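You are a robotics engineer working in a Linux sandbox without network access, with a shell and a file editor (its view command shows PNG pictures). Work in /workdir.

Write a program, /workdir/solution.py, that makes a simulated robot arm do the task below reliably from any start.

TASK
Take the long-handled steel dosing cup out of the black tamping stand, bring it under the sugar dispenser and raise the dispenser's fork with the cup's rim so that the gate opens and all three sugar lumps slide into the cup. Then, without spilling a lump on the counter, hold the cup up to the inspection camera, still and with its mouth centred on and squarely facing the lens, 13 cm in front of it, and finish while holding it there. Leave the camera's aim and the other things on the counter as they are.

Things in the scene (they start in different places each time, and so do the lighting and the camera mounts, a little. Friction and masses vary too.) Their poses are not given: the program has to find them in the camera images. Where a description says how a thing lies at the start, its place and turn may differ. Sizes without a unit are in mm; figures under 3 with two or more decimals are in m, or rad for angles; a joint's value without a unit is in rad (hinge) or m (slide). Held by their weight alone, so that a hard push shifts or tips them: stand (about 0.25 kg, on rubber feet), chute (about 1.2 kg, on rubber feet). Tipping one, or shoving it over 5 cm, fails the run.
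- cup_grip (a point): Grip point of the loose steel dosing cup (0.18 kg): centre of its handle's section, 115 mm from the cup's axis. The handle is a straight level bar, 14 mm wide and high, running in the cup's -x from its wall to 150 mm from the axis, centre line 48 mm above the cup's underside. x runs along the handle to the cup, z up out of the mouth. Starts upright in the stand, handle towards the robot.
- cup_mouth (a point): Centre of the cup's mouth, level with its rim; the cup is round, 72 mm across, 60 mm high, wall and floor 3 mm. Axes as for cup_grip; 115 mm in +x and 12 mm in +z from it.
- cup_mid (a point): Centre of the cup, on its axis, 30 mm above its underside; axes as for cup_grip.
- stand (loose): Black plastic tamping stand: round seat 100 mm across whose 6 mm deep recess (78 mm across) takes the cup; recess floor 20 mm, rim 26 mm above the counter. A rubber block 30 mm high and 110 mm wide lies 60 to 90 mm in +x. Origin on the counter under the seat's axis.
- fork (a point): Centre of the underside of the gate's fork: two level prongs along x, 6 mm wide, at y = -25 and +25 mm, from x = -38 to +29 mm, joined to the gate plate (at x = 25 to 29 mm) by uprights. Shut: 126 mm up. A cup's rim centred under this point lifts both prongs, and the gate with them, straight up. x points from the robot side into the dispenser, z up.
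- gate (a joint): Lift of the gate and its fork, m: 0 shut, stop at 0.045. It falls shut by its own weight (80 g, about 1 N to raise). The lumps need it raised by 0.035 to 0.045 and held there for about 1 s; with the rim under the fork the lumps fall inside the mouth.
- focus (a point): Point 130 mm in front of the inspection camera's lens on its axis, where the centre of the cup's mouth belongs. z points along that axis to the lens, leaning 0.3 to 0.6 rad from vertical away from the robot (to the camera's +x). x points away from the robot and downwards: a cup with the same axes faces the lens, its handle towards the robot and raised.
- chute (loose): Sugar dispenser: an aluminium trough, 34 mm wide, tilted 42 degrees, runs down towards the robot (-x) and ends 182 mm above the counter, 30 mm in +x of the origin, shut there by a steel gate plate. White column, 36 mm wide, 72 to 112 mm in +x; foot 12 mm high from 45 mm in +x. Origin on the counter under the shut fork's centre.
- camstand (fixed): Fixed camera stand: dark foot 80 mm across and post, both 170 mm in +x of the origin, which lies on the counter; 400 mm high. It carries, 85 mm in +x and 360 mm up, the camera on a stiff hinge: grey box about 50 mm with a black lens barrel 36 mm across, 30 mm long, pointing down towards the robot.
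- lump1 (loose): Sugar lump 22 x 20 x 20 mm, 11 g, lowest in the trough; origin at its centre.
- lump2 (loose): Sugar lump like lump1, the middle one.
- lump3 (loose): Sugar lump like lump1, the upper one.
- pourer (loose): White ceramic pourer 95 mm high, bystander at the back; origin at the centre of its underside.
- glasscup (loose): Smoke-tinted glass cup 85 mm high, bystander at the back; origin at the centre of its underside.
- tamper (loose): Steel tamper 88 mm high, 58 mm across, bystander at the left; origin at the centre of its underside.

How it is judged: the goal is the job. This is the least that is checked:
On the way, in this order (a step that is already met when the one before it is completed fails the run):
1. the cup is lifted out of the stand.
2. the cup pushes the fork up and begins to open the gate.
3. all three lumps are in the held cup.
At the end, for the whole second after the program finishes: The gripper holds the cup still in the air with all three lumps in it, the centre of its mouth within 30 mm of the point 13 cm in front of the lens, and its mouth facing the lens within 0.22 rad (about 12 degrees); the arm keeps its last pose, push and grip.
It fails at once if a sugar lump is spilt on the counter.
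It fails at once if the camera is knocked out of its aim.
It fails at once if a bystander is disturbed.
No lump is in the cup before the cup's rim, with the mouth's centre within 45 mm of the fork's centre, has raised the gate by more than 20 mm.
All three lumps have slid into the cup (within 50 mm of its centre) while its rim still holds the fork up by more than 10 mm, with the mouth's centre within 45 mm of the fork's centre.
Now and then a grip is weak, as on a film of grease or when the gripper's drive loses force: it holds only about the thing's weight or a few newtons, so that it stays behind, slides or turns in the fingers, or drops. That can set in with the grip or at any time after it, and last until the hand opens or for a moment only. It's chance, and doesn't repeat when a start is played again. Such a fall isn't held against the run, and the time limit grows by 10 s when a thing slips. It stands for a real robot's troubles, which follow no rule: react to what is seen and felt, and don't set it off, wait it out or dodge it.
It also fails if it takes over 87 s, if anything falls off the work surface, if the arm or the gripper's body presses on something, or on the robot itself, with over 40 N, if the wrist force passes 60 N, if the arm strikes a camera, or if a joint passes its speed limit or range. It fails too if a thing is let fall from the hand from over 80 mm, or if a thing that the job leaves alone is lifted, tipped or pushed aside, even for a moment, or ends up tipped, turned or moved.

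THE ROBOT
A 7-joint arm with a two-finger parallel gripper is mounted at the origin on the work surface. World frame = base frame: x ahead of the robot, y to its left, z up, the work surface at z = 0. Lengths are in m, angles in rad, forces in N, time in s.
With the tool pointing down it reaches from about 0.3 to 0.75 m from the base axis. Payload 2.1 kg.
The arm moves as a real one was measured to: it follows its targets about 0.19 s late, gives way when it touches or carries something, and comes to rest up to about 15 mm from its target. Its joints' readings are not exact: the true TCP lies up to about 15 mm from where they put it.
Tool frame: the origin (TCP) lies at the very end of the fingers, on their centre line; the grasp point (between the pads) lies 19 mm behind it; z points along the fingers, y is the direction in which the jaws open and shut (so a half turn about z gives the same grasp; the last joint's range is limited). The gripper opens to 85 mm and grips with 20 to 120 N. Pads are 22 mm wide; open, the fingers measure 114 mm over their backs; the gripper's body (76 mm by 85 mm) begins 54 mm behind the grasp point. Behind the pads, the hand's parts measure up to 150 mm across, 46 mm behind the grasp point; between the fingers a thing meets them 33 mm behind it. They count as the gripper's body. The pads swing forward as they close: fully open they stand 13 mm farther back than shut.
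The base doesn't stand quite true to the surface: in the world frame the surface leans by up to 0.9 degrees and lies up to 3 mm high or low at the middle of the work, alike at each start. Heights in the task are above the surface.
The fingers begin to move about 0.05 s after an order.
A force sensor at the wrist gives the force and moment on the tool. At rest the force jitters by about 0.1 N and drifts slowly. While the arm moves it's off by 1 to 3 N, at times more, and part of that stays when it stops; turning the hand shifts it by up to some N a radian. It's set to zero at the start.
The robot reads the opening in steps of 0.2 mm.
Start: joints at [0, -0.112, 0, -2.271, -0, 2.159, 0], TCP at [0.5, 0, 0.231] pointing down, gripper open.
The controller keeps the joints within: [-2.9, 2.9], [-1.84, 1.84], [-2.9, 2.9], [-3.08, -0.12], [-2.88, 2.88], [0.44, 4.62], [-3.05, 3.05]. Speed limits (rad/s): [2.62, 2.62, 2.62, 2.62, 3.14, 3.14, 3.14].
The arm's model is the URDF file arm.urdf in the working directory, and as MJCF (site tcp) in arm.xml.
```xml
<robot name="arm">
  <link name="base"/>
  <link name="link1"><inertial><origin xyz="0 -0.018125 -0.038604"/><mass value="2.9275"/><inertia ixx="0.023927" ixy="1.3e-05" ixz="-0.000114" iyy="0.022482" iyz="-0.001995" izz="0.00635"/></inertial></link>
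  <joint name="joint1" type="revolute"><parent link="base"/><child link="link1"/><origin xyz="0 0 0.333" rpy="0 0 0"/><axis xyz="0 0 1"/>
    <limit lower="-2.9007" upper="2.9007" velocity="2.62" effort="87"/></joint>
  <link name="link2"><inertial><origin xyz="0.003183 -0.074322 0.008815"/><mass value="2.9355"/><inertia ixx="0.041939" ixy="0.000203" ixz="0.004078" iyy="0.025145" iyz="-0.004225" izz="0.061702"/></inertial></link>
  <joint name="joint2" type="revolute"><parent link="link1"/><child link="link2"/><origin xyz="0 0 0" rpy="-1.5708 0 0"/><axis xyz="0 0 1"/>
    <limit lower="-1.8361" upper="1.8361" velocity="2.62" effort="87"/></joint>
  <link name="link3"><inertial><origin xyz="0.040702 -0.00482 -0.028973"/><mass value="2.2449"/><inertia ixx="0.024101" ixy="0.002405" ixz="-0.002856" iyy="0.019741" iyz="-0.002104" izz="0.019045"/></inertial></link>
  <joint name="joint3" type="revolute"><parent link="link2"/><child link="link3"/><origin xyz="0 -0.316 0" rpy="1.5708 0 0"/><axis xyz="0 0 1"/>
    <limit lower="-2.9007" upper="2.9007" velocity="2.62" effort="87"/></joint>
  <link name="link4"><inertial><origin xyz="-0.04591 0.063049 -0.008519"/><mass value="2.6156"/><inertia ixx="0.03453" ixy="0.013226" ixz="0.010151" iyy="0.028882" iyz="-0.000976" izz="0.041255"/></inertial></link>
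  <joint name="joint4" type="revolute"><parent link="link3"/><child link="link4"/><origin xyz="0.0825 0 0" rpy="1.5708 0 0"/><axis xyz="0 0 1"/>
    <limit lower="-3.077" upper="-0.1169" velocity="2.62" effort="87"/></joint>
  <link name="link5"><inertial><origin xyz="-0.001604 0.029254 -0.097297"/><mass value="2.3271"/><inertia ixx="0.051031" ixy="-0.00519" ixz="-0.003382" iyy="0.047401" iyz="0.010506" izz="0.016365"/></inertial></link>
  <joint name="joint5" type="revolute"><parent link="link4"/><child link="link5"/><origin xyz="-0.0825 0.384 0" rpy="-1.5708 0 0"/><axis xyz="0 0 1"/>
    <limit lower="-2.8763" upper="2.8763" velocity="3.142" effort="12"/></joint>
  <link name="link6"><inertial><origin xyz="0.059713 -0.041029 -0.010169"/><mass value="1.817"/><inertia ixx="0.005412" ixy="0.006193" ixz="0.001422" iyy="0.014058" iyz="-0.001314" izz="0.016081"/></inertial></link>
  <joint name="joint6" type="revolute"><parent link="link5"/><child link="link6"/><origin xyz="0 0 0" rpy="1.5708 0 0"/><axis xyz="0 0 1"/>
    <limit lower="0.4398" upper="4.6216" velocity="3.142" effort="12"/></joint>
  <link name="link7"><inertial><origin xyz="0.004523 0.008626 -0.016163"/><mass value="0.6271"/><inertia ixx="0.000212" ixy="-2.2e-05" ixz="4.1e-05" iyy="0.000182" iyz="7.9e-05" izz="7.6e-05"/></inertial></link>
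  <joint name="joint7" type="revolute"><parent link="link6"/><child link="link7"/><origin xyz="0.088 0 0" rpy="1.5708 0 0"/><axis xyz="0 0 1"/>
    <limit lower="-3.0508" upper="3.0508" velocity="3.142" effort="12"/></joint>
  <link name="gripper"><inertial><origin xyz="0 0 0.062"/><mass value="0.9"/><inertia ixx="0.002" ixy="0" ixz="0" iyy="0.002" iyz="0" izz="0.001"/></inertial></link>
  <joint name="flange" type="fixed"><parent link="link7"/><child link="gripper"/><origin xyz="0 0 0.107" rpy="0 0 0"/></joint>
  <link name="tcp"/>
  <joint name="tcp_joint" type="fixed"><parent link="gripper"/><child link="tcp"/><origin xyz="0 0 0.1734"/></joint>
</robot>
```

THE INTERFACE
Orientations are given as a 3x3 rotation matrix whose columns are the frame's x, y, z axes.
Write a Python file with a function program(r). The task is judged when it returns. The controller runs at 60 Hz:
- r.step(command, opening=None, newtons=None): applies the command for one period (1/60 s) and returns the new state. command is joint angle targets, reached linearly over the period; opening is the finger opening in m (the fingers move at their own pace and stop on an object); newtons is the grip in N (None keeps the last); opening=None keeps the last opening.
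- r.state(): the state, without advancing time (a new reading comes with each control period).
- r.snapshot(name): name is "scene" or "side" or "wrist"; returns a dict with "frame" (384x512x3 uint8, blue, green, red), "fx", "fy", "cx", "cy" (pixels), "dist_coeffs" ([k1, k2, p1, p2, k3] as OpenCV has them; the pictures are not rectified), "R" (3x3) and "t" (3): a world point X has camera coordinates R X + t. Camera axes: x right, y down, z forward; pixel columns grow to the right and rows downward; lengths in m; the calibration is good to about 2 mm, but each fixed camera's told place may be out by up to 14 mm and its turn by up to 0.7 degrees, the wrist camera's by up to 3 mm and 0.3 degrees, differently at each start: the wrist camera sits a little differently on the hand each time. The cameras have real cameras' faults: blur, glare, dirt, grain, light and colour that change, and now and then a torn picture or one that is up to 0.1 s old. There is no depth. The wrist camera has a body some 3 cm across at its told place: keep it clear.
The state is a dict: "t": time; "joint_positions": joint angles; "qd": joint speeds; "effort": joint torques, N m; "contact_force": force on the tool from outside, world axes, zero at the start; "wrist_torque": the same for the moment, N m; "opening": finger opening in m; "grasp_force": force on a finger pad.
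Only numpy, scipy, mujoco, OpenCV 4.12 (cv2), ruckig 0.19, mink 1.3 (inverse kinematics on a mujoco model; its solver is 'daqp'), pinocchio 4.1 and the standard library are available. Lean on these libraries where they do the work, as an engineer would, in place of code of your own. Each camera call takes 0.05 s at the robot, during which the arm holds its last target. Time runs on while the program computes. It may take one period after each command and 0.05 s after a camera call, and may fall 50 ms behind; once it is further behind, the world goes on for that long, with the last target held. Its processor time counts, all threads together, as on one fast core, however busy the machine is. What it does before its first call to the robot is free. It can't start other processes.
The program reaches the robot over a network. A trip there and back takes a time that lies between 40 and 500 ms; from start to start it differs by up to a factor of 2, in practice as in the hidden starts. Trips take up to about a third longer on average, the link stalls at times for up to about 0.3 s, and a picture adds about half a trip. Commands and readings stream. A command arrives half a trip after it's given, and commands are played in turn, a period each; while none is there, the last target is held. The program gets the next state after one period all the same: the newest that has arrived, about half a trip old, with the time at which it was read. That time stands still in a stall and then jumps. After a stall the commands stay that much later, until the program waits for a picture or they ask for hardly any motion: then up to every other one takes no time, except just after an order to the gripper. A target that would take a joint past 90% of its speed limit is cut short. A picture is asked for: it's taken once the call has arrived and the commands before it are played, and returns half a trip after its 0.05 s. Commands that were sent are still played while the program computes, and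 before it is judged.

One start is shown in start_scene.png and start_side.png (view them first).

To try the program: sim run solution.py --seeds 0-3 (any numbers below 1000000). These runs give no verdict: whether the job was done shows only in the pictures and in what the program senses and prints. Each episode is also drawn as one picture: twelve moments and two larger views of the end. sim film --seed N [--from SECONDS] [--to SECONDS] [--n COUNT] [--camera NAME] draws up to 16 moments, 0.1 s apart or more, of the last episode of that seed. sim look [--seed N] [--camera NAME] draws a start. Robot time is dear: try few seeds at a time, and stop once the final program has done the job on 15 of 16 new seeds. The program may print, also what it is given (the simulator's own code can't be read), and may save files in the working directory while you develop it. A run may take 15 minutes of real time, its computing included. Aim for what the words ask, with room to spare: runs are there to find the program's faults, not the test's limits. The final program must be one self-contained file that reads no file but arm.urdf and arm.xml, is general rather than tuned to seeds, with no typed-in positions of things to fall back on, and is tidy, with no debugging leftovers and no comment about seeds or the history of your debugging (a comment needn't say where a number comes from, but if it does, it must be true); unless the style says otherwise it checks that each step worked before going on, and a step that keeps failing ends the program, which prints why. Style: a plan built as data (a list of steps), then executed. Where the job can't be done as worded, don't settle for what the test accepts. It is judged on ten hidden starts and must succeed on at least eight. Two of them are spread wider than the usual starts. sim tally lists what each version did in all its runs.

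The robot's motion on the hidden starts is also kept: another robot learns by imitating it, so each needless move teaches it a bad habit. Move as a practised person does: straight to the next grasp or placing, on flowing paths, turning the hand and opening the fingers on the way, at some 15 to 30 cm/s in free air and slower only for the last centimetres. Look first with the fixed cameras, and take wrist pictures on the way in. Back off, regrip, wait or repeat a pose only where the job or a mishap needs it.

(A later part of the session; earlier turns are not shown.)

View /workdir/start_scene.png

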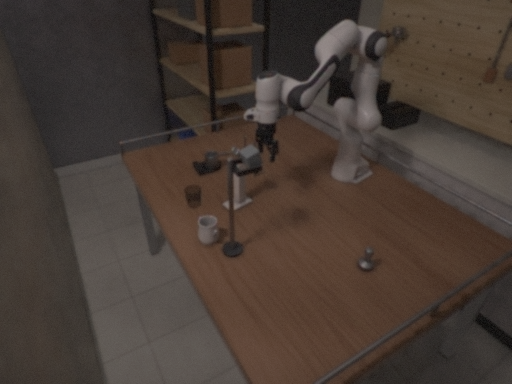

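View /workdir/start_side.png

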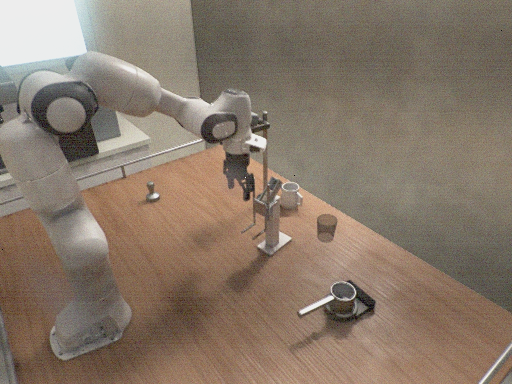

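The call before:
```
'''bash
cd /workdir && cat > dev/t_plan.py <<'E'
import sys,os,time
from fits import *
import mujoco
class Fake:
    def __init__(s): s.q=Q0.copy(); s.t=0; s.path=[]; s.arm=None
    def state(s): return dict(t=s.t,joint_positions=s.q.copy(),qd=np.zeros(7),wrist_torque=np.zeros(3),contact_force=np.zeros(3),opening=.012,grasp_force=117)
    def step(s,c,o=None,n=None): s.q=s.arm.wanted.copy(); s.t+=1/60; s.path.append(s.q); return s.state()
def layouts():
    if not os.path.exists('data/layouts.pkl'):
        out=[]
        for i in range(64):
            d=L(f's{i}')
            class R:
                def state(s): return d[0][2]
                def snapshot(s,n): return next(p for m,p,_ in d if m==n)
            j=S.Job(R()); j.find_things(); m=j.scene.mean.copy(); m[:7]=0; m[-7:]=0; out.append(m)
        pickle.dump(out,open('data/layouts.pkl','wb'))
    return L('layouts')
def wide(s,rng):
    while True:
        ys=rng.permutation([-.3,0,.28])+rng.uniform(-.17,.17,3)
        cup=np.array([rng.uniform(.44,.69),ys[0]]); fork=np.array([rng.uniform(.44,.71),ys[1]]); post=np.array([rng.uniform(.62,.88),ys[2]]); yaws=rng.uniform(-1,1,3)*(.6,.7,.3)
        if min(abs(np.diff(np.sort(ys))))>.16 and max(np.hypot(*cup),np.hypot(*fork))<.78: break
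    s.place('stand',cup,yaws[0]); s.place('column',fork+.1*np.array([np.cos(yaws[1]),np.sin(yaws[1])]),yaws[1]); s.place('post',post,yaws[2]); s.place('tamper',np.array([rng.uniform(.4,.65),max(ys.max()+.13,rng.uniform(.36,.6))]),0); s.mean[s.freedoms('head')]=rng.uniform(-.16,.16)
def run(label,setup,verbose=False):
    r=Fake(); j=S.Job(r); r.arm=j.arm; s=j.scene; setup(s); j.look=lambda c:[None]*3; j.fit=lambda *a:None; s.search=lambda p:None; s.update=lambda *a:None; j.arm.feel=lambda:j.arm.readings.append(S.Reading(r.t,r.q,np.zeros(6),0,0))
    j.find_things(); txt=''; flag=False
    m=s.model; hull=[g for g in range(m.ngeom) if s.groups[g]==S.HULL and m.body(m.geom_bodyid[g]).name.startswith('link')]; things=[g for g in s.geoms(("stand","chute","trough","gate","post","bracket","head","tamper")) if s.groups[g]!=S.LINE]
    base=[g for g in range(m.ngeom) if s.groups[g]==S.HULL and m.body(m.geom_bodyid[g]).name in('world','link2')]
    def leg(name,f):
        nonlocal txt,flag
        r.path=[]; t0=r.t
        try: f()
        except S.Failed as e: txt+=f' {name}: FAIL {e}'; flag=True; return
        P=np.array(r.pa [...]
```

```text
1
0 * [ 0.55 -0.25] [ 0.56 -0.  ] [0.72 0.27] lean 0.15 tilt 0.45
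      |over 1.6s x1.01 h44 a100 s100 l0.60 |down 1.3s x1.00 h66 a100 s100 l0.55 |fork 2.1s x1.15 h54 c20/17 a98 s100 l0.37 |cam 2.8s x1.28 h46 c3/3 a64 s100 l0.39
1 * [ 0.62 -0.06] [ 0.62 -0.27] [0.8  0.27] lean 0.15 tilt 0.55
      |over 1.1s x1.01 h148 a100 s100 l0.64 |down 1.3s x1.00 h66 a100 s100 l0.59 |fork 2.0s x1.18 h54 c23/17 a98 s100 l0.59 |cam 3.5s x1.13 h49 c3/3 a64 s100 l0.76
2 * [0.49 0.34] [ 0.61 -0.03] [ 0.66 -0.26] lean 0.15 tilt 0.35
      |over 2.0s x1.00 h95 a100 s100 l0.58 |down 1.3s x1.00 h66 a100 s100 l0.59 |fork 2.6s x1.08 h54 c20/17 a98 s100 l0.48 |cam 2.6s x1.41 h53 c3/3 a62 s100 l0.52
3 * [ 0.58 -0.09] [ 0.65 -0.26] [0.75 0.2 ] lean 0.15 tilt 0.47
      |over 1.1s x1.01 h161 a100 s100 l0.51 |down 1.3s x1.00 h66 a100 s100 l0.46 |fork 1.9s x1.22 h54 c19/17 a98 s100 l0.45 |cam 3.2s x1.18 h54 c3/3 a64 s100 l0.66
4 * [0.61 0.26] [ 0.6  -0.04] [ 0.78 -0.34] lean 0.15 tilt 0.43
      |over 1.7s x1.00 h82 a100 s100 l0.75 |down 1.3s x1.00 h66 a100 s100 l0.76 |fork 2.3s x1.13 h53 c29/17 a93 s100 l0.45 |cam 2.7s x1.29 h53 c3/3 a64 s100 l0.53
5 * [ 0.58 -0.34] [0.63 0.25] [ 0.75 -0.09] lean 0.15 tilt 0.30
      |over 1.9s x1.00 h86 a88 s100 l0.74 |down 1.3s x1.00 h66 a100 s100 l0.80 |fork 3.3s x1.05 h54 c29/17 a98 s100 l0.48 |cam 2.7s x1.26 h50 c3/3 a64 s100 l0.69
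6 * [ 0.57 -0.26] [0.61 0.27] [0.76 0.1 ] lean 0.15 tilt 0.49
      |over 1.6s x1.01 h121 a100 s100 l0.65 |down 1.3s x1.00 h66 a100 s100 l0.61 |fork 3.0s x1.06 h54 c29/17 a98 s100 l0.42 |cam 2.5s x1.55 h54 c3/3 a64 s100 l0.72
7 * [ 0.54 -0.29] [0.49 0.01] [0.69 0.32] lean 0.15 tilt 0.46
      |over 1.9s x1.03 h-13 a96 s100 l0.62 |down 1.3s x1.00 h66 a100 s100 l0.64 |fork 2.3s x1.12 h54 c23/17 a98 s100 l0.12 |cam 2.8s x1.27 h53 c3/3 a64 s100 l0.15
8 * [0.59 0.27] [ 0.58 -0.31] [ 0.8  -0.09] lean 0.15 tilt 0.44
      |over 1.7s x1.00 h131 a100 s100 l0.71 |down 1.3s x1.00 h66 a100 s100 l0.70 |fork 3.2s x1.05 h54 c29/17 a98 s100 l0.41 |cam 2.6s x1.39 h42 c3/3 a57 s100 l0.75
9 * [ 0.5  -0.25] [0.63 0.05] [0.73 0.31] lean 0.15 tilt 0.40
      |over 1.8s x1.00 h129 a100 s100 l0.57 |down 1.3s x1.00 h66 a100 s100 l0.53 |fork 2.3s x1.10 h54 c20/17 a98 s100 l0.46 |cam 2.8s x1.30 h53 c3/3 a64 s100 l0.62
10 * [ 0.63 -0.29] [ 0.63 -0.01] [0.84 0.25] lean 0.15 tilt 0.45
      |over 1.7s x1.00 h118 a100 s100 l0.78 |down 1.3s x1.00 h66 a100 s100 l0.82 |fork 2.2s x1.13 h54 c28/17 a98 s100 l0.56 |cam 2.7s x1.34 h53 c3/3 a64 s100 l0.61
11 * [ 0.6  -0.05] [0.6  0.17] [ 0.77 -0.38] lean 0.15 tilt 0.57
      |over 1.3s x1.01 h118 a100 s100 l0.63 |down 1.3s x1.00 h66 a100 s100 l0.58 |fork 2.5s x1.18 h54 c24/17 a98 s100 l0.47 |cam 3.5s x1.13 h43 c3/3 a64 s100 l0.61
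12 * [ 0.54 -0.18] [0.59 0.02] [0.66 0.42] lean 0.15 tilt 0.38
      |over 1.4s x1.01 h82 a100 s100 l0.48 |down 1.3s x1.00 h66 a100 s100 l0.42 |fork 2.0s x1.19 h54 c24/17 a98 s100 l0.36 |cam 3.1s x1.20 h54 c3/3 a64 s100 l0.45
13 * [ 0.61 -0.33] [ 0.57 -0.08] [0.78 0.28] lean 0.15 tilt 0.34
      |over 1.8s x1.00 h50 a95 s100 l0.78 |down 1.3s x1.00 h66 a100 s100 l0.89 |fork 2.2s x1.15 h29 c22/17 a97 s100 l0.43 |cam 2.9s x1.24 h53 c3/3 a64 s100 l0.46
14 * [ 0.56 -0.1 ] [ 0.57 -0.31] [0.74 0.16] lean 0.15 tilt 0.53
      |over 1.3s x1.01 h127 a100 s100 l0.51 |down 1.3s x1.00 h66 a100 s100 l0.46 |fork 2.0s x1.19 h54 c26/17 a98 s100 l0.46 |cam 3.3s x1.15 h48 c3/3 a64 s100 l0.63
15 * [0.51 0.38] [ 0.59 -0.21] [0.67 0.07] lean 0.15 tilt 0.55
      |over 2.3s x1.01 h24 a42 s100 l0.64 |down 1.3s x1.00 h66 a100 s100 l0.89 |fork 3.5s x1.05 h52 c26/17 a94 s100 l0.31 |cam 2.7s x1.34 h51 c3/3 a64 s100 l0.60
16 * [ 0.55 -0.39] [0.58 0.02] [0.76 0.2 ] lean 0.15 tilt 0.46
      |over 2.1s x1.00 h74 a100 s100 l0.73 |down 1.3s x1.00 h66 a100 s100 l0.89 |fork 2.6s x1.08 h54 c29/17 a98 s100 l0.38 |cam 2.5s x1.64 h54 c3/3 a64 s100 l0.44
17 * [0.56 0.24] [ 0.65 -0.28] [ 0.68 -0.04] lean 0.15 tilt 0.57
      |over 1.6s x1.01 h27 a29 s100 l0.63 |down 1.3s x1.00 h66 a100 s100 l0.60 |fork 3.0s x1.06 h54 c26/17 a62 s100 l0.44 |cam 2.7s x1.33 h54 c3/3 a61 s100 l0.78
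18 * [0.49 0.2 ] [ 0.52 -0.38] [ 0.71 -0.09] lean 0.15 tilt 0.51
      |over 1.6s x1.01 h53 a54 s100 l0.43 |down 1.3s x1.00 h66 a100 s100 l0.38 |fork 3.2s x1.05 h54 c25/17 a98 s100 l0.17 |cam 2.7s x1.34 h50 c3/3 a64 s100 l0.66
19 * [0.6  0.02] [ 0.62 -0.21] [0.78 0.32] lean 0.15 tilt 0.47
      |over 1.1s x1.01 h171 a100 s100 l0.57 |down 1.3s x1.00 h66 a100 s100 l0.52 |fork 2.0s x1.17 h54 c23/17 a98 s100 l0.51 |cam 3.5s x1.13 h54 c3/3 a64 s100 l0.64
20 * [0.54 0.18] [ 0.58 -0.27] [ 0.72 -0.16] lean 0.15 tilt 0.37
      |over 1.4s x1.01 h85 a87 s100 l0.46 |down 1.3s x1.00 h66 a100 s100 l0.41 |fork 2.8s x1.07 h54 c21/17 a98 s100 l0.31 |cam 2.4s x2.06 h54 c3/3 a64 s100 l0.58
21 * [ 0.52 -0.26] [0.52 0.23] [0.67 0.07] lean 0.15 tilt 0.37
      |over 1.6s x1.01 h27 a46 s100 l0.51 |down 1.3s x1.00 h66 a100 s100 l0.46 |fork 2.9s x1.07 h47 c26/17 a98 s100 l0.24 |cam 2.5s x1.61 h46 c3/3 a64 s100 l0.41
22 * [ 0.56 -0.36] [0.57 0.3 ] [ 0.76 -0.07] lean 0.15 tilt 0.46
      |over 2.0s x1.00 h97 a99 s100 l0.73 |down 1.3s x1.00 h66 a100 s100 l0.86 |fork 3.5s x1.05 h54 c21/17 a98 s100 l0.36 |cam 2.9s x1.25 h53 c3/3 a64 s100 l0.64
23 * [0.61 0.27] [0.64 0.01] [ 0.78 -0.36] lean 0.15 tilt 0.48
      |over 1.7s x1.00 h125 a100 s100 l0.77 |down 1.3s x1.00 h66 a100 s100 l0.83 |fork 2.2s x1.15 h54 c22/17 a98 s100 l0.56 |cam 2.9s x1.24 h53 c3/3 a64 s100 l0.64
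24 * [0.55 0.25] [ 0.56 -0.06] [ 0.76 -0.33] lean 0.15 tilt 0.44
      |over 1.7s x1.00 h58 a100 s100 l0.65 |down 1.3s x1.00 h66 a100 s100 l0.63 |fork 2.3s x1.12 h54 c25/17 a98 s100 l0.31 |cam 2.6s x1.34 h50 c3/3 a64 s100 l0.37
25 * [ 0.52 -0.39] [ 0.56 -0.09] [0.69 0.22] lean 0.15 tilt 0.48
      |over 2.1s x1.00 h48 a100 s100 l0.68 |down 1.3s x1.00 h66 a100 s100 l0.79 |fork 2.3s x1.12 h54 c22/17 a98 s100 l0.40 |cam 2.7s x1.31 h51 c3/3 a64 s100 l0.40
26 * [ 0.57 -0.07] [ 0.54 -0.4 ] [0.72 0.2 ] lean 0.15 tilt 0.44
      |over 1.2s x1.01 h145 a100 s100 l0.53 |down 1.3s x1.00 h66 a100 s100 l0.48 |fork 2.4s x1.11 h54 c27/17 a98 s100 l0.48 |cam 3.7s x1.12 h53 c3/3 a64 s100 l0.53
27 * [0.54 0.18] [ 0.62 -0.07] [ 0.68 -0.4 ] lean 0.15 tilt 0.30
      |over 1.4s x1.01 h127 a100 s100 l0.49 |down 1.3s x1.00 h66 a100 s100 l0.43 |fork 2.1s x1.14 h54 c22/17 a98 s100 l0.41 |cam 2.8s x1.26 h53 c3/3 a62 s100 l0.59
28 * [ 0.53 -0.08] [ 0.64 -0.23] [0.76 0.27] lean 0.15 tilt 0.59
      |over 1.2s x1.01 h171 a100 s100 l0.37 |down 1.3s x1.00 h66 a100 s100 l0.31 |fork 2.3s x1.34 h54 c19/17 a98 s100 l0.31 |cam 3.3s x1.15 h43 c3/3 a64 s100 l0.77
29 * [0.5  0.22] [ 0.59 -0.03] [ 0.67 -0.39] lean 0.15 tilt 0.36
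      |over 1.6s x1.01 h83 a100 s100 l0.44 |down 1.3s x1.00 h66 a100 s100 l0.39 |fork 2.1s x1.13 h54 c20/17 a98 s100 l0.36 |cam 2.9s x1.21 h49 c3/3 a59 s100 l0.49
30 * [ 0.55 -0.19] [0.5  0.33] [0.75 0.13] lean 0.15 tilt 0.38
      |over 1.5s x1.01 h127 a100 s100 l0.55 |down 1.3s x1.00 h66 a100 s100 l0.51 |fork 3.1s x1.06 h44 c24/17 a98 s100 l0.25 |cam 2.5s x1.42 h30 c3/3 a64 s100 l0.60
31 * [ 0.58 -0.29] [0.6  0.03] [0.74 0.33] lean 0.15 tilt 0.50
      |over 1.7s x1.00 h92 a100 s100 l0.71 |down 1.3s x1.00 h66 a100 s100 l0.71 |fork 2.3s x1.11 h54 c23/17 a98 s100 l0.44 |cam 2.7s x1.35 h54 c3/3 a64 s100 l0.53
32 * [0.59 0.42] [ 0.66 -0.24] [0.8  0.14] lean 0.15 tilt 0.41
      |over 2.3s x1.00 h142 a100 s100 l0.78 |down 1.3s x1.00 h66 a100 s100 l1.15 |fork 3.6s x1.05 h42 c25/17 a82 s100 l0.55 |cam 3.0s x1.22 h45 c3/3 a64 s100 l0.80
33 * [ 0.48 -0.35] [ 0.59 -0.09] [0.66 0.22] lean 0.15 tilt 0.51
      |over 2.1s x1.00 h83 a100 s100 l0.59 |down 1.3s x1.00 h66 a100 s100 l0.62 |fork 2.1s x1.13 h54 c22/17 a98 s100 l0.44 |cam 2.9s x1.24 h53 c3/3 a64 s100 l0.48
34 * [0.49 0.21] [ 0.54 -0.3 ] [ 0.7  -0.08] lean 0.15 tilt 0.32
      |over 1.5s x1.01 h37 a38 s100 l0.36 |down 1.3s x1.00 h66 a100 s100 l0.30 |fork 3.0s x1.06 h54 c24/17 a98 s100 l0.18 |cam 2.5s x1.47 h54 c3/3 a64 s100 l0.55
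35 * [ 0.58 -0.12] [0.6 0.3] [ 0.74 -0.36] lean 0.15 tilt 0.43
      |over 1.3s x1.01 h171 a100 s100 l0.57 |down 1.3s x1.00 h66 a100 s100 l0.52 |fork 2.7s x1.08 h54 c31/17 a98 s100 l0.44 |cam 4.0s x1.10 h44 c3/3 a57 s100 l0.59
36 * [0.61 0.05] [0.56 0.29] [ 0.74 -0.28] lean 0.15 tilt 0.32
      |over 1.1s x1.01 h134 a100 s100 l0.61 |down 1.3s x1.00 h66 a100 s100 l0.56 |fork 2.1s x1.16 h54 c25/17 a98 s100 l0.50 |cam 3.5s x1.13 h53 c3/3 a64 s100 l0.50
37 * [0.54 0.36] [ 0.56 -0.09] [ 0.67 -0.26] lean 0.15 tilt 0.33
      |over 2.0s x1.00 h62 a100 s100 l0.69 |down 1.3s x1.00 h66 a100 s100 l0.77 |fork 2.8s x1.07 h54 c25/17 a98 s100 l0.31 |cam 2.4s x1.57 h54 c3/3 a59 s100 l0.43
38 * [0.5  0.22] [ 0.49 -0.25] [ 0.71 -0.12] lean 0.15 tilt 0.38
      |over 1.6s x1.01 h57 a59 s100 l0.44 |down 1.3s x1.00 h66 a100 s100 l0.38 |fork 3.0s x1.07 h39 c27/17 a77 s100 l0.16 |cam 2.7s x1.68 h37 c3/3 a45 s100 l0.43
39 * [0.53 0.13] [0.57 0.35] [ 0.73 -0.17] lean 0.15 tilt 0.46
      |over 1.3s x1.01 h108 a100 s100 l0.39 |down 1.3s x1.00 h66 a100 s100 l0.34 |fork 2.1s x1.17 h54 c23/17 a98 s100 l0.34 |cam 3.4s x1.14 h46 c3/3 a64 s100 l0.62
40 * [0.62 0.  ] [0.61 0.2 ] [ 0.79 -0.34] lean 0.15 tilt 0.46
      |over 1.0s x1.00 h121 a100 s100 l0.63 |down 1.3s x1.00 h66 a100 s100 l0.58 |fork 2.0s x1.20 h54 c23/17 a98 s100 l0.53 |cam 3.4s x1.14 h53 c3/3 a64 s100 l0.63
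41 * [ 0.57 -0.32] [0.6  0.27] [ 0.78 -0.01] lean 0.15 tilt 0.42
      |over 2.0s x1.00 h110 a100 s100 l0.74 |down 1.3s x1.00 h66 a100 s100 l0.89 |fork 3.2s x1.05 h54 c22/17 a98 s100 l0.43 |cam 2.7s x1.30 h54 c3/3 a64 s100 l0.69
42 * [0.59 0.34] [ 0.51 -0.1 ] [ 0.7  -0.23] lean 0.15 tilt 0.43
      |over 1.9s x1.00 h8 a94 s100 l0.75 |down 1.3s x1.00 h66 a100 s100 l0.81 |fork 2.7s x1.08 h46 c28/17 a85 s100 l0.23 |cam 2.5s x1.69 h54 c3/3 a64 s100 l0.29
43 * [ 0.58 -0.04] [0.61 0.27] [ 0.73 -0.3 ] lean 0.15 tilt 0.39
      |over 1.1s x1.01 h171 a100 s100 l0.49 |down 1.3s x1.00 h66 a100 s100 l0.44 |fork 2.3s x1.12 h54 c22/17 a98 s100 l0.44 |cam 3.6s x1.12 h54 c3/3 a57 s100 l0.60
44 * [ 0.57 -0.02] [0.56 0.31] [ 0.79 -0.35] lean 0.15 tilt 0.57
      |over 1.3s x1.01 h171 a100 s100 l0.52 |down 1.3s x1.00 h67 a100 s100 l0.47 |fork 2.3s x1.11 h54 c21/17 a98 s100 l0.40 |cam 3.9s x1.11 h54 c3/3 a64 s100 l0.57
45 * [ 0.56 -0.3 ] [0.59 0.06] [0.74 0.31] lean 0.15 tilt 0.39
      |over 2.0s x1.00 h80 a100 s100 l0.73 |down 1.3s x1.00 h66 a100 s100 l0.83 |fork 2.5s x1.10 h54 c23/17 a98 s100 l0.38 |cam 2.7s x1.32 h53 c3/3 a64 s100 l0.48
46 * [0.64 0.26] [ 0.61 -0.13] [ 0.78 -0.3 ] lean 0.15 tilt 0.53
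      |over 1.7s x1.00 h114 a100 s100 l0.80 |down 1.3s x1.00 h66 a100 s100 l0.91 |fork 2.6s x1.09 h54 c25/17 a97 s100 l0.53 |cam 2.6s x1.74 h54 c3/3 a64 s100 l0.64
47 * [0.54 0.07] [ 0.52 -0.22] [0.69 0.41] lean 0.15 tilt 0.51
      |over 1.3s x1.01 h110 a100 s100 l0.44 |down 1.3s x1.00 h66 a100 s100 l0.38 |fork 2.6s x1.13 h54 c24/17 a95 s100 l0.26 |cam 3.8s x1.12 h45 c3/3 a64 s100 l0.34
48 * [0.57 0.33] [ 0.61 -0.22] [0.77 0.02] lean 0.15 tilt 0.56
      |over 1.8s x1.00 h99 a100 s100 l0.72 |down 1.3s x1.00 h66 a100 s100 l0.74 |fork 3.1s x1.06 h54 c28/17 a98 s100 l0.43 |cam 2.7s x1.36 h52 c3/3 a64 s100 l0.66
49 * [ 0.57 -0.08] [0.61 0.25] [ 0.72 -0.37] lean 0.15 tilt 0.33
      |over 1.1s x1.01 h172 a100 s100 l0.46 |down 1.3s x1.00 h66 a100 s100 l0.41 |fork 2.4s x1.10 h54 c24/17 a98 s100 l0.41 |cam 3.8s x1.11 h54 c3/3 a64 s100 l0.56
50 * [ 0.58 -0.28] [0.56 0.09] [0.78 0.34] lean 0.15 tilt 0.45
      |over 1.9s x1.00 h63 a100 s100 l0.75 |down 1.3s x1.00 h66 a100 s100 l0.83 |fork 2.5s x1.09 h54 c22/17 a98 s100 l0.34 |cam 2.7s x1.37 h53 c3/3 a64 s100 l0.40
51 * [0.54 0.18] [ 0.49 -0.32] [ 0.7  -0.11] lean 0.15 tilt 0.42
      |over 1.5s x1.01 h51 a52 s100 l0.57 |down 1.3s x1.00 h66 a100 s100 l0.52 |fork 2.9s x1.07 h54 c20/17 a98 s100 l0.22 |cam 2.6s x1.50 h53 c3/3 a64 s100 l0.44
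52 * [0.59 0.03] [ 0.54 -0.35] [0.76 0.3 ] lean 0.15 tilt 0.39
      |over 1.1s x1.01 h172 a100 s100 l0.53 |down 1.3s x1.00 h66 a100 s100 l0.48 |fork 2.5s x1.09 h54 c27/17 a98 s100 l0.40 |cam 3.9s x1.11 h53 c3/3 a64 s100 l0.51
53 * [0.6  0.37] [ 0.67 -0.21] [0.78 0.05] lean 0.15 tilt 0.31
      |over 1.9s x1.00 h108 a100 s100 l0.78 |down 1.3s x1.00 h66 a100 s100 l0.88 |fork 3.2s x1.06 h54 c21/17 a98 s100 l0.59 |cam 2.6s x1.34 h53 c3/3 a64 s100 l0.80
54 * [0.56 0.07] [0.59 0.24] [ 0.8  -0.19] lean 0.15 tilt 0.48
      |over 1.1s x1.01 h132 a100 s100 l0.46 |down 1.3s x1.00 h67 a100 s100 l0.41 |fork 1.9s x1.24 h54 c20/17 a98 s100 l0.41 |cam 3.1s x1.17 h53 c3/3 a64 s100 l0.61
55 * [ 0.47 -0.39] [0.59 0.25] [ 0.68 -0.06] lean 0.15 tilt 0.56
      |over 2.2s x1.00 h23 a24 s100 l0.60 |down 1.3s x1.00 h66 a100 s100 l0.66 |fork 3.4s x1.05 h54 c23/17 a98 s100 l0.27 |cam 2.9s x1.28 h40 c3/3 a42 s100 l0.58
56 * [ 0.62 -0.32] [ 0.59 -0.09] [0.8  0.28] lean 0.15 tilt 0.51
      |over 1.9s x1.00 h79 a100 s100 l0.78 |down 1.3s x1.00 h66 a100 s100 l0.92 |fork 2.1s x1.17 h54 c28/17 a98 s100 l0.47 |cam 3.0s x1.23 h52 c3/3 a64 s100 l0.49
57 * [0.54 0.24] [ 0.52 -0.22] [ 0.69 -0.08] lean 0.15 tilt 0.58
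      |over 1.7s x1.00 h33 a34 s100 l0.64 |down 1.3s x1.00 h66 a100 s100 l0.62 |fork 2.8s x1.07 h54 c25/17 a98 s100 l0.22 |cam 2.6s x1.81 h54 c3/3 a64 s100 l0.41
58 * [0.49 0.23] [0.6  0.05] [ 0.68 -0.38] lean 0.15 tilt 0.44
      |over 1.7s x1.00 h84 a100 s100 l0.43 |down 1.3s x1.00 h66 a100 s100 l0.38 |fork 2.0s x1.19 h54 c19/17 a98 s100 l0.37 |cam 3.1s x1.19 h50 c3/3 a64 s100 l0.50
59 * [ 0.52 -0.14] [0.59 0.32] [ 0.68 -0.38] lean 0.15 tilt 0.52
      |over 1.3s x1.01 h171 a100 s100 l0.35 |down 1.3s x1.00 h66 a100 s100 l0.30 |fork 2.8s x1.07 h54 c21/17 a98 s100 l0.28 |cam 4.1s x1.10 h52 c3/3 a53 s100 l0.54
60 * [ 0.55 -0.1 ] [0.56 0.33] [ 0.68 -0.44] lean 0.15 tilt 0.43
      |over 1.3s x1.01 h171 a100 s100 l0.49 |down 1.3s x1.00 h66 a100 s100 l0.44 |fork 2.6s x1.08 h54 c22/17 a98 s100 l0.35 |cam 4.2s x1.09 h54 c3/3 a64 s100 l0.46
61 * [ 0.61 -0.23] [0.6  0.21] [0.8  0.09] lean 0.15 tilt 0.33
      |over 1.5s x1.01 h158 a100 s100 l0.73 |down 1.3s x1.00 h66 a100 s100 l0.72 |fork 2.7s x1.08 h54 c22/17 a98 s100 l0.47 |cam 2.4s x1.86 h54 c3/3 a64 s100 l0.62
62 * [ 0.62 -0.36] [0.63 0.22] [ 0.78 -0.05] lean 0.15 tilt 0.51
      |over 2.0s x1.00 h105 a100 s100 l0.79 |down 1.3s x1.00 h66 a100 s100 l0.99 |fork 3.2s x1.05 h54 c23/17 a98 s100 l0.56 |cam 2.7s x1.40 h54 c3/3 a64 s100 l0.73
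63 * [ 0.57 -0.06] [0.63 0.28] [ 0.76 -0.32] lean 0.15 tilt 0.47
      |over 1.1s x1.01 h171 a100 s100 l0.47 |down 1.3s x1.00 h66 a100 s100 l0.42 |fork 2.4s x1.10 h54 c23/17 a98 s100 l0.42 |cam 3.7s x1.12 h50 c3/3 a64 s100 l0.70
0 * [0.56 0.08] [0.68 0.29] [ 0.86 -0.36] lean 0.20 tilt 0.42
      |over 1.2s x1.01 h171 a100 s100 l0.44 |down 1.3s x1.00 h66 a100 s100 l0.39 |fork 2.0s x1.15 h54 c21/17 a100 s100 l0.39 |cam 3.8s x1.11 h50 c3/3 a73 s100 l0.93
1 * [ 0.55 -0.06] [0.48 0.38] [ 0.72 -0.37] lean 0.15 tilt 0.60
      |over 1.2s x1.01 h171 a100 s100 l0.43 |down 1.3s x1.00 h66 a100 s100 l0.38 |fork 2.8s x1.08 h27 c27/17 a98 s100 l0.35 |cam 4.3s x1.09 h30 c3/3 a64 s100 l0.40
< truncated lines 134-158 >
...4 * [ 0.53 -0.14] [0.64 0.09] [0.66 0.42] lean 0.15 tilt 0.55
      |over 1.5s x1.01 h151 a100 s100 l0.51 |down 1.3s x1.00 h66 a100 s100 l0.45 |fork 2.0s x1.15 h54 c19/17 a98 s100 l0.43 |cam 3.1s x1.21 h52 c3/3 a60 s100 l0.67
15 * [0.44 0.12] [ 0.68 -0.28] [0.72 0.43] lean 0.15 tilt 0.44
      |over 1.6s x1.01 h171 a100 s100 l0.24 |down 1.3s x1.00 h66 a100 s100 l0.18 |fork 2.8s x1.07 h54 c22/17 a98 s100 l0.17 |cam 4.0s x1.11 h53 c3/3 a64 s100 l0.76
16 * [ 0.6  -0.02] [ 0.45 -0.44] [0.85 0.23] lean 0.15 tilt 0.34
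      |over 1.3s x1.01 h171 a100 s100 l0.61 |down 1.3s x1.00 h66 a100 s100 l0.56 |fork 2.9s x1.08 h54 c22/17 a98 s100 l0.38 |cam 4.1s x1.10 h54 c3/3 a64 s100 l0.49
17 * [ 0.54 -0.28] [0.56 0.24] [ 0.78 -0.1 ] lean 0.15 tilt 0.61
      |over 1.9s x1.00 h116 a100 s100 l0.67 |down 1.3s x1.00 h66 a100 s100 l0.70 |fork 3.5s x1.07 h30 c25/17 a95 s100 l0.27 |cam 2.9s x1.31 h34 c3/3 a64 s100 l0.64
18 * [ 0.6  -0.44] [0.6  0.44] [0.74 0.02] lean 0.15 tilt 0.59
      |over 2.2s x1.00 h83 a87 s100 l0.79 |down 1.3s x1.00 h66 a100 s100 l1.03 |fork 4.3s x1.03 h47 c24/17 a98 s100 l0.49 |cam 3.2s x1.18 h50 c3/3 a56 s100 l0.86
19 * [ 0.62 -0.02] [ 0.61 -0.33] [0.73 0.32] lean 0.15 tilt 0.53
      |over 1.0s x1.00 h171 a100 s100 l0.61 |down 1.3s x1.00 h66 a100 s100 l0.56 |fork 2.3s x1.12 h54 c28/17 a98 s100 l0.56 |cam 3.7s x1.12 h46 c3/3 a64 s100 l0.67
20 * [ 0.54 -0.31] [ 0.46 -0.13] [0.65 0.29] lean 0.15 tilt 0.39
      |over 2.8s x1.20 h9 a93 s100 l0.48 |down 1.3s x1.00 h66 a100 s100 l0.95 |fork 2.0s x1.20 h54 c26/17 a98 s100 l0.22 |cam 3.2s x1.20 h50 c3/3 a64 s100 l0.10
21 * [0.51 0.33] [ 0.57 -0.02] [ 0.82 -0.47] lean 0.33 tilt 0.52
      |over 1.9s x1.00 h64 a100 s100 l0.48 |down 1.3s x1.00 h66 a100 s100 l0.50 |fork 2.5s x1.10 h55 c21/17 a100 s100 l0.24 |cam 3.1s x1.18 h44 c3/3 a96 s100 l0.28
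22 * [ 0.69 -0.14] [0.67 0.33] [ 0.84 -0.31] lean 0.15 tilt 0.40
      |over 1.4s x1.01 h171 a100 s100 l0.81 |down 1.3s x1.00 h66 a100 s100 l0.89 |fork 2.9s x1.07 h54 c23/17 a98 s100 l0.78 |cam 3.9s x1.11 h52 c3/3 a64 s100 l0.88
23 * [0.6  0.33] [ 0.67 -0.13] [ 0.67 -0.43] lean 0.15 tilt 0.31
      |over 2.0s x1.00 h99 a100 s100 l0.79 |down 1.3s x1.00 h14 a100 s100 l1.03 |fork 2.9s x1.07 h20 c30/17 a98 s100 l0.60 |cam 2.8s x1.26 h36 c3/3 a39 s100 l0.84
24 * [ 0.58 -0.03] [0.59 0.31] [ 0.85 -0.3 ] lean 0.28 tilt 0.59
      |over 1.4s x1.00 h172 a100 s100 l0.47 |down 1.3s x1.00 h66 a100 s100 l0.44 |fork 2.5s x1.10 h55 c21/17 a100 s100 l0.41 |cam 3.9s x1.12 h57 c3/3 a84 s100 l0.59
25 * [ 0.44 -0.17] [0.49 0.18] [ 0.88 -0.34] lean 0.18 tilt 0.40
      |over 1.7s x1.00 h61 a100 s100 l0.31 |down 1.3s x1.00 h66 a100 s100 l0.26 |fork 3.4s x1.10 h37 c25/17 a100 s100 l0.09 |cam 3.7s x1.16 h26 c3/3 a69 s100 l0.31
26 * [0.69 0.3 ] [ 0.61 -0.15] [0.75 0.03] lean 0.15 tilt 0.60
      |over 2.0s x1.00 h68 a70 s100 l0.81 |down 1.3s x1.00 h66 a100 s100 l1.23 |fork 2.8s x1.07 h54 c28/17 a93 s100 l0.54 |cam 2.6s x1.77 h54 c3/3 a64 s100 l0.59
27 * [ 0.67 -0.36] [0.65 0.15] [ 0.62 -0.06] lean 0.15 tilt 0.57
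      |over 2.5s x1.17 h-21 a-19 s100 l0.56 |down 1.3s x1.00 h66 a34 s100 l1.10 |fork 3.2s x1.17 h42 c21/17 a30 s100 l0.37 |cam 2.9s x1.32 h26 c3/3 a28 s100 l0.47
28 * [0.45 0.13] [0.53 0.37] [ 0.85 -0.46] lean 0.35 tilt 0.55
      |over 1.7s x1.02 h172 a100 s73 l0.05 |down 1.8s x1.02 h66 a100 s53 l0.06 |fork 3.6s x1.30 h54 c24/17 a100 s59 l0.09 cam: FAIL the pose is out of reach
29 * [0.47 0.28] [ 0.45 -0.29] [ 0.72 -0.08] lean 0.15 tilt 0.60
      |over 1.9s x1.00 h65 a66 s100 l0.52 |down 1.3s x1.00 h66 a100 s100 l0.49 |fork 3.2s x1.05 h54 c20/17 a98 s100 l0.10 |cam 2.8s x1.37 h54 c3/3 a64 s100 l0.29
30 * [ 0.64 -0.32] [ 0.67 -0.14] [0.7  0.31] lean 0.15 tilt 0.58
      |over 1.8s x1.00 h104 a100 s100 l0.81 |down 1.3s x1.00 h66 a100 s100 l0.89 |fork 2.0s x1.21 h54 c21/17 a98 s100 l0.75 |cam 3.3s x1.18 h54 c3/3 a64 s100 l0.74
31 * [0.45 0.06] [ 0.45 -0.31] [0.67 0.34] lean 0.15 tilt 0.36
      |over 1.5s x1.01 h171 a100 s100 l0.18 |down 1.3s x1.00 h66 a100 s95 l0.11 |fork 2.6s x1.09 h54 c21/17 a98 s95 l0.10 |cam 3.8s x1.11 h53 c3/3 a64 s100 l0.21
32 * [0.61 0.3 ] [ 0.7  -0.04] [ 0.87 -0.36] lean 0.30 tilt 0.48
      |over 1.8s x1.00 h167 a100 s100 l0.67 |down 1.3s x1.00 h66 a100 s100 l0.70 |fork 2.7s x1.10 h55 c25/17 a100 s100 l0.57 |cam 2.8s x1.28 h57 c3/3 a92 s100 l0.87
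33 * [0.63 0.15] [ 0.66 -0.35] [ 0.63 -0.16] lean 0.15 tilt 0.38
      |over 1.3s x1.01 h57 a58 s100 l0.72 |down 1.3s x1.00 h66 a100 s100 l0.68 |fork 3.1s x1.15 h47 c20/17 a-4 s100 l0.37 |cam 2.6s x1.35 h46 c3/3 a-3 s100 l0.60
34 * [ 0.51 -0.36] [0.63 0.34] [0.62 0.04] lean 0.15 tilt 0.48
      |over 2.3s x1.00 h-9 a13 s100 l0.71 |down 1.3s x1.00 h66 a100 s100 l0.92 |fork 3.7s x1.05 h33 c20/17 a36 s100 l0.34 |cam 2.8s x1.30 h44 c3/3 a46 s100 l0.65
35 * [0.65 0.16] [ 0.51 -0.33] [ 0.87 -0.06] lean 0.15 tilt 0.53
      |over 1.4s x1.01 h167 a100 s100 l0.81 |down 1.3s x1.00 h66 a100 s100 l0.78 |fork 3.1s x1.06 h54 c26/17 a98 s100 l0.39 |cam 3.0s x1.23 h51 c3/3 a64 s100 l0.54
36 * [0.49 0.25] [0.52 0.05] [ 0.67 -0.15] lean 0.15 tilt 0.30
      |over 1.7s x1.00 h11 a72 s100 l0.48 |down 1.3s x1.00 h66 a100 s100 l0.43 |fork 1.9s x1.20 h54 c20/17 a98 s100 l0.28 |cam 2.7s x1.43 h50 c3/3 a64 s100 l0.24
37 * [ 0.44 -0.33] [0.53 0.17] [0.63 0.37] lean 0.15 tilt 0.30
      |over 2.2s x1.00 h55 a100 s100 l0.59 |down 1.3s x1.00 h66 a100 s100 l0.67 |fork 3.7s x1.06 h46 c24/17 a98 s100 l0.12 |cam 2.5s x1.45 h54 c3/3 a64 s100 l0.58
38 * [ 0.67 -0.39] [0.45 0.07] [0.84 0.33] lean 0.12 tilt 0.53
      |over 2.1s x1.00 h-16 a100 s100 l0.81 |down 1.3s x1.00 h66 a100 s100 l1.24 |fork 3.0s x1.06 h23 c26/17 a92 s100 l0.09 |cam 3.0s x1.27 h28 c3/3 a30 s100 l0.10
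39 * [ 0.58 -0.29] [0.65 0.16] [ 0.66 -0.07] lean 0.15 tilt 0.36
      |over 1.8s x1.03 h-5 a-3 s100 l0.64 |down 1.3s x1.00 h66 a100 s100 l0.68 |fork 2.9s x1.09 h25 c21/17 a30 s100 l0.49 |cam 2.7s x1.32 h27 c3/3 a30 s100 l0.52
40 * [ 0.45 -0.43] [0.53 0.33] [ 0.67 -0.16] lean 0.15 tilt 0.46
      |over 2.5s x1.00 h40 a41 s100 l0.66 |down 1.3s x1.00 h66 a100 s100 l0.94 |fork 3.9s x1.04 h54 c20/17 a98 s100 l0.17 |cam 3.3s x1.18 h54 c3/3 a64 s100 l0.45
41 * [ 0.53 -0.43] [0.58 0.11] [0.78 0.4 ] lean 0.15 tilt 0.43
      |over 2.2s x1.00 h89 a100 s100 l0.70 |down 1.3s x1.00 h66 a100 s100 l0.85 |fork 3.1s x1.06 h54 c22/17 a98 s100 l0.35 |cam 2.7s x1.35 h50 c3/3 a62 s100 l0.47
42 * [ 0.55 -0.15] [0.5  0.33] [0.76 0.11] lean 0.15 tilt 0.60
      |over 1.4s x1.01 h129 a100 s100 l0.48 |down 1.3s x1.00 h66 a100 s100 l0.43 |fork 3.0s x1.07 h54 c20/17 a98 s100 l0.25 |cam 2.7s x1.40 h54 c3/3 a64 s100 l0.50
43 * [ 0.44 -0.08] [0.52 0.2 ] [ 0.87 -0.33] lean 0.28 tilt 0.59
      |over 1.6s x1.01 h108 a100 s100 l0.14 |down 1.4s x1.00 h66 a100 s76 l0.09 |fork 3.0s x1.15 h55 c23/17 a100 s76 l0.10 |cam 3.7s x1.14 h48 c3/3 a87 s100 l0.32
44 * [0.68 0.02] [ 0.51 -0.4 ] [0.8  0.21] lean 0.15 tilt 0.38
      |over 1.2s x1.01 h171 a100 s100 l0.81 |down 1.3s x1.00 h66 a100 s100 l0.82 |fork 2.8s x1.08 h54 c28/17 a98 s100 l0.57 |cam 3.9s x1.11 h53 c3/3 a64 s100 l0.55
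45 * [0.57 0.29] [0.65 0.09] [ 0.83 -0.19] lean 0.15 tilt 0.52
      |over 1.7s x1.00 h144 a100 s100 l0.68 |down 1.3s x1.00 h66 a100 s100 l0.67 |fork 2.0s x1.17 h54 c21/17 a98 s100 l0.62 |cam 2.8s x1.31 h53 c3/3 a64 s100 l0.70
46 * [ 0.46 -0.38] [0.61 0.04] [0.82 0.43] lean 0.15 tilt 0.31
      |over 2.2s x1.00 h102 a100 s100 l0.59 |down 1.3s x1.00 h66 a100 s100 l0.64 |fork 2.7s x1.07 h54 c20/17 a98 s100 l0.42 |cam 2.8s x1.21 h27 c3/3 a42 s100 l0.57
47 * [ 0.55 -0.28] [0.52 0.39] [0.81 0.04] lean 0.15 tilt 0.33
      |over 2.0s x1.00 h143 a100 s100 l0.73 |down 1.3s x1.00 h66 a100 s100 l0.83 |fork 3.9s x1.05 h34 c23/17 a98 s100 l0.26 |cam 3.0s x1.22 h28 c3/3 a64 s100 l0.67
48 * [0.6  0.31] [ 0.67 -0.3 ] [0.77 0.07] lean 0.15 tilt 0.44
      |over 1.8s x1.00 h107 a100 s100 l0.76 |down 1.3s x1.00 h66 a100 s100 l0.84 |fork 3.3s x1.05 h50 c26/17 a92 s100 l0.58 |cam 3.0s x1.21 h48 c3/3 a64 s100 l0.84
49 * [0.6  0.31] [ 0.44 -0.04] [ 0.82 -0.26] lean 0.05 tilt 0.41
      |over 2.5s x1.44 h-6 a98 s100 l0.58 |down 1.3s x1.00 h66 a100 s100 l0.86 |fork 2.6s x1.09 h23 c29/17 a44 s100 l0.09 |cam 2.9s x1.38 h26 c3/3 a46 s100 l0.10
50 * [ 0.69 -0.06] [ 0.6  -0.43] [0.85 0.15] lean 0.15 tilt 0.31
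      |over 1.4s x1.01 h155 a100 s100 l0.81 |down 1.3s x1.00 h66 a100 s100 l0.89 |fork 2.8s x1.09 h48 c30/17 a88 s100 l0.74 |cam 3.6s x1.12 h43 c3/3 a64 s100 l0.79
51 * [ 0.64 -0.07] [0.5 0.2] [ 0.83 -0.39] lean 0.15 tilt 0.34
      |over 1.2s x1.01 h86 a100 s100 l0.73 |down 1.3s x1.00 h66 a100 s100 l0.68 |fork 2.5s x1.12 h29 c22/17 a97 s100 l0.31 |cam 3.8s x1.11 h36 c3/3 a64 s100 l0.31
52 * [ 0.61 -0.36] [0.59 0.27] [ 0.73 -0.04] lean 0.15 tilt 0.44
      |over 1.9s x1.00 h61 a63 s100 l0.78 |down 1.3s x1.00 h66 a100 s100 l0.88 |fork 3.4s x1.05 h26 c27/17 a96 s100 l0.52 |cam 2.7s x1.31 h48 c3/3 a64 s100 l0.66
53 * [0.51 0.  ] [ 0.55 -0.22] [0.73 0.45] lean 0.15 tilt 0.32
      |over 1.3s x1.01 h125 a100 s100 l0.33 |down 1.3s x1.00 h66 a100 s100 l0.27 |fork 2.5s x1.17 h54 c21/17 a98 s100 l0.24 |cam 3.9s x1.10 h49 c3/3 a64 s100 l0.41
54 * [0.51 0.39] [ 0.61 -0.43] [ 0.87 -0.16] lean 0.15 tilt 0.49
      |over 2.0s x1.00 h158 a100 s100 l0.65 |down 1.3s x1.00 h66 a100 s100 l0.65 |fork 4.2s x1.04 h54 c21/17 a98 s100 l0.32 |cam 2.8s x1.26 h52 c3/3 a64 s100 l1.03
55 * [ 0.59 -0.36] [0.51 0.4 ] [ 0.82 -0.06] lean 0.15 tilt 0.34
      |over 2.1s x1.00 h147 a100 s100 l0.77 |down 1.3s x1.00 h66 a100 s100 l0.96 |fork 4.0s x1.05 h25 c22/16 a87 s100 l0.25 |cam 3.5s x1.18 h26 c3/3 a64 s100 l0.55
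56 * [ 0.58 -0.46] [0.5  0.16] [0.78 0.36] lean 0.15 tilt 0.57
      |over 2.3s x1.00 h66 a100 s100 l0.77 |down 1.3s x1.00 h66 a100 s100 l1.09 |fork 3.4s x1.05 h54 c29/17 a98 s100 l0.19 |cam 2.8s x1.44 h46 c3/3 a48 s100 l0.29
57 * [ 0.54 -0.31] [0.48 0.4 ] [ 0.73 -0.05] lean 0.15 tilt 0.59
      |over 2.0s x1.00 h70 a71 s100 l0.70 |down 1.3s x1.00 h66 a100 s100 l0.77 |fork 3.8s x1.04 h41 c28/17 a98 s100 l0.18 |cam 3.2s x1.18 h36 c3/3 a64 s100 l0.58
58 * [0.65 0.34] [ 0.48 -0.14] [ 0.74 -0.41] lean 0.15 tilt 0.43
      |over 2.2s x1.00 h37 a100 s100 l0.81 |down 1.3s x1.00 h66 a100 s100 l1.20 |fork 3.0s x1.06 h54 c28/17 a98 s100 l0.17 |cam 2.7s x1.30 h35 c3/3 a64 s100 l0.20
59 * [0.49 0.39] [ 0.48 -0.43] [ 0.62 -0.04] lean 0.15 tilt 0.33
      |over 2.0s x1.01 h-18 a-18 s100 l0.60 |down 1.3s x1.00 h66 a100 s100 l0.58 |fork 4.2s x1.04 h54 c18/17 a98 s100 l0.10 |cam 3.0s x1.24 h54 c3/3 a64 s100 l0.46
60 * [ 0.49 -0.45] [0.62 0.18] [ 0.64 -0.1 ] lean 0.15 tilt 0.58
      |over 2.5s x1.03 h4 a5 s100 l0.60 |down 1.3s x1.00 h66 a100 s100 l0.90 |fork 3.6s x1.05 h36 c28/17 a68 s100 l0.37 |cam 2.9s x1.28 h39 c3/3 a41 s100 l0.57
61 * [0.67 0.4 ] [0.58 0.06] [ 0.8  -0.42] lean 0.15 tilt 0.35
      |over 2.4s x1.00 h45 a95 s100 l0.81 |down 1.3s x1.00 h17 a100 s100 l1.04 |fork 2.4s x1.10 h27 c22/17 a98 s100 l0.57 |cam 3.5s x1.15 h28 c3/3 a64 s100 l0.49
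62 * [ 0.47 -0.46] [ 0.56 -0.1 ] [0.78 0.21] lean 0.15 tilt 0.49
      |over 2.4s x1.00 h39 a99 s100 l0.66 |down 1.3s x1.00 h66 a100 s100 l0.86 |fork 2.5s x1.09 h54 c20/17 a98 s100 l0.52 |cam 2.8s x1.29 h29 c3/3 a33 s100 l0.49
63 * [0.49 0.45] [ 0.49 -0.1 ] [ 0.72 -0.3 ] lean 0.15 tilt 0.35
      |over 2.5s x1.00 h5 a100 s100 l0.70 |down 1.3s x1.00 h66 a100 s100 l1.02 |fork 3.1s x1.06 h54 c26/17 a98 s100 l0.10 |cam 2.6s x1.35 h42 c3/3 a64 s100 l0.19
64 * [0.66 0.07] [0.5 0.3] [ 0.79 -0.29] lean 0.15 tilt 0.45
      |over 1.3s x1.01 h170 a100 s100 l0.79 |down 1.3s x1.00 h66 a100 s100 l0.75 |fork 2.7s x1.17 h33 c21/17 a96 s100 l0.42 |cam 3.8s x1.12 h35 c3/3 a64 s100 l0.41
65 * [ 0.51 -0.07] [0.47 0.34] [ 0.77 -0.45] lean 0.15 tilt 0.47
      |over 1.3s x1.01 h171 a100 s100 l0.33 |down 1.3s x1.00 h66 a100 s100 l0.28 |fork 3.1s x1.08 h31 c22/17 a97 s100 l0.17 |cam 4.3s x1.09 h24 c3/3 a64 s100 l0.33
66 * [ 0.48 -0.22] [0.51 0.19] [ 0.74 -0.06] lean 0.15 tilt 0.50
      |over 1.6s x1.01 h72 a78 s100 l0.33 |down 1.3s x1.00 h66 a100 s100 l0.27 |fork 2.6s x1.08 h51 c27/17 a98 s100 l0.14 |cam 2.8s x1.34 h33 c3/3 a64 s100 l0.40
67 * [ 0.48 -0.37] [0.59 0.21] [0.83 0.05] lean 0.15 tilt 0.34
      |over 2.0s x1.00 h126 a100 s100 l0.57 |down 1.3s x1.00 h66 a100 s100 l0.54 |fork 3.3s x1.05 h39 c30/17 a98 s100 l0.31 |cam 2.7s x1.61 h37 c3/3 a64 s100 l0.66
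68 * [0.61 0.06] [ 0.48 -0.26] [0.76 0.44] lean 0.15 tilt 0.46
      |over 1.1s x1.01 h165 a100 s100 l0.60 |down 1.3s x1.00 h66 a100 s100 l0.55 |fork 2.5s x1.10 h54 c24/17 a98 s100 l0.25 |cam 4.2s x1.10 h54 c3/3 a64 s100 l0.27
69 * [ 0.56 -0.29] [0.66 0.12] [0.76 0.36] lean 0.15 tilt 0.60
      |over 1.7s x1.00 h134 a100 s100 l0.67 |down 1.3s x1.00 h66 a100 s100 l0.66 |fork 2.9s x1.08 h40 c26/17 a98 s100 l0.51 |cam 2.7s x1.42 h54 c3/3 a64 s100 l0.94
70 * [ 0.52 -0.11] [ 0.63 -0.45] [0.66 0.19] lean 0.15 tilt 0.36
      |over 1.4s x1.01 h115 a100 s100 l0.38 |down 1.3s x1.00 h66 a100 s100 l0.32 |fork 2.4s x1.09 h54 c20/17 a98 s100 l0.32 |cam 4.0s x1.10 h54 c3/3 a64 s100 l0.60
71 * [0.45 0.37] [0.58 0.05] [ 0.67 -0.4 ] lean 0.15 tilt 0.50
      |over 2.1s x1.00 h53 a100 s100 l0.54 |down 1.3s x1.00 h66 a100 s100 l0.55 |fork 2.5s x1.09 h54 c21/17 a98 s100 l0.50 |cam 3.5s x1.16 h33 c3/3 a51 s100 l0.48
72 * [0.62 0.11] [ 0.52 -0.09] [ 0.77 -0.43] lean 0.28 tilt 0.51
      |over 1.7s x1.01 h36 a100 s100 l0.71 |down 1.3s x1.00 h66 a100 s100 l0.72 |fork 2.1s x1.17 h55 c23/17 a100 s100 l0.20 |cam 3.3s x1.20 h38 c3/3 a87 s100 l0.21
73 * [0.47 0.15] [ 0.49 -0.02] [ 0.82 -0.22] lean 0.15 tilt 0.34
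      |over 1.6s x1.01 h-19 a92 s100 l0.30 |down 1.3s x1.00 h66 a100 s100 l0.25 |fork 2.6s x1.26 h54 c22/17 a98 s100 l0.09 |cam 2.7s x1.37 h28 c3/3 a64 s100 l0.23
74 * [0.58 0.29] [0.58 0.06] [ 0.62 -0.24] lean 0.15 tilt 0.49
      |over 1.7s x1.01 h62 a94 s100 l0.69 |down 1.3s x1.00 h66 a100 s100 l0.67 |fork 2.2s x1.18 h30 c22/17 a59 s100 l0.47 |cam 2.9s x1.24 h27 c3/3 a29 s100 l0.46
75 * [ 0.48 -0.4 ] [ 0.71 -0.05] [0.86 0.26] lean 0.15 tilt 0.54
      |over 2.1s x1.00 h171 a100 s100 l0.61 |down 1.3s x1.00 h66 a100 s100 l0.65 |fork 2.6s x1.08 h54 c24/17 a98 s100 l0.56 |cam 2.8s x1.35 h54 c3/3 a64 s100 l0.97
76 * [0.46 0.45] [0.52 0.06] [ 0.77 -0.22] lean 0.15 tilt 0.39
      |over 2.2s x1.00 h13 a91 s100 l0.60 |down 1.3s x1.00 h66 a100 s100 l0.65 |fork 2.7s x1.09 h54 c20/17 a98 s100 l0.34 |cam 2.7s x1.31 h34 c3/3 a64 s100 l0.33
77 * [0.52 0.3 ] [ 0.55 -0.39] [ 0.83 -0.06] lean 0.15 tilt 0.33
      |over 2.1s x1.00 h153 a100 s100 l0.70 |down 1.3s x1.00 h66 a100 s100 l0.80 |fork 3.6s x1.04 h54 c26/17 a98 s100 l0.27 |cam 2.8s x1.24 h40 c3/3 a63 s100 l0.77
78 * [ 0.53 -0.16] [0.59 0.29] [0.72 0.11] lean 0.15 tilt 0.52
      |over 1.4s x1.01 h90 a100 s100 l0.41 |down 1.3s x1.00 h66 a100 s100 l0.36 |fork 2.7s x1.07 h54 c25/17 a98 s100 l0.32 |cam 2.5s x1.55 h46 c3/3 a48 s100 l0.70
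79 * [ 0.46 -0.45] [0.47 0.42] [ 0.74 -0.16] lean 0.15 tilt 0.33
      |over 2.3s x1.00 h99 a100 s100 l0.63 |down 1.3s x1.00 h66 a100 s100 l0.77 |fork 4.3s x1.03 h24 c22/17 a85 s100 l0.09 |cam 3.7s x1.12 h26 c3/3 a64 s100 l0.43
```

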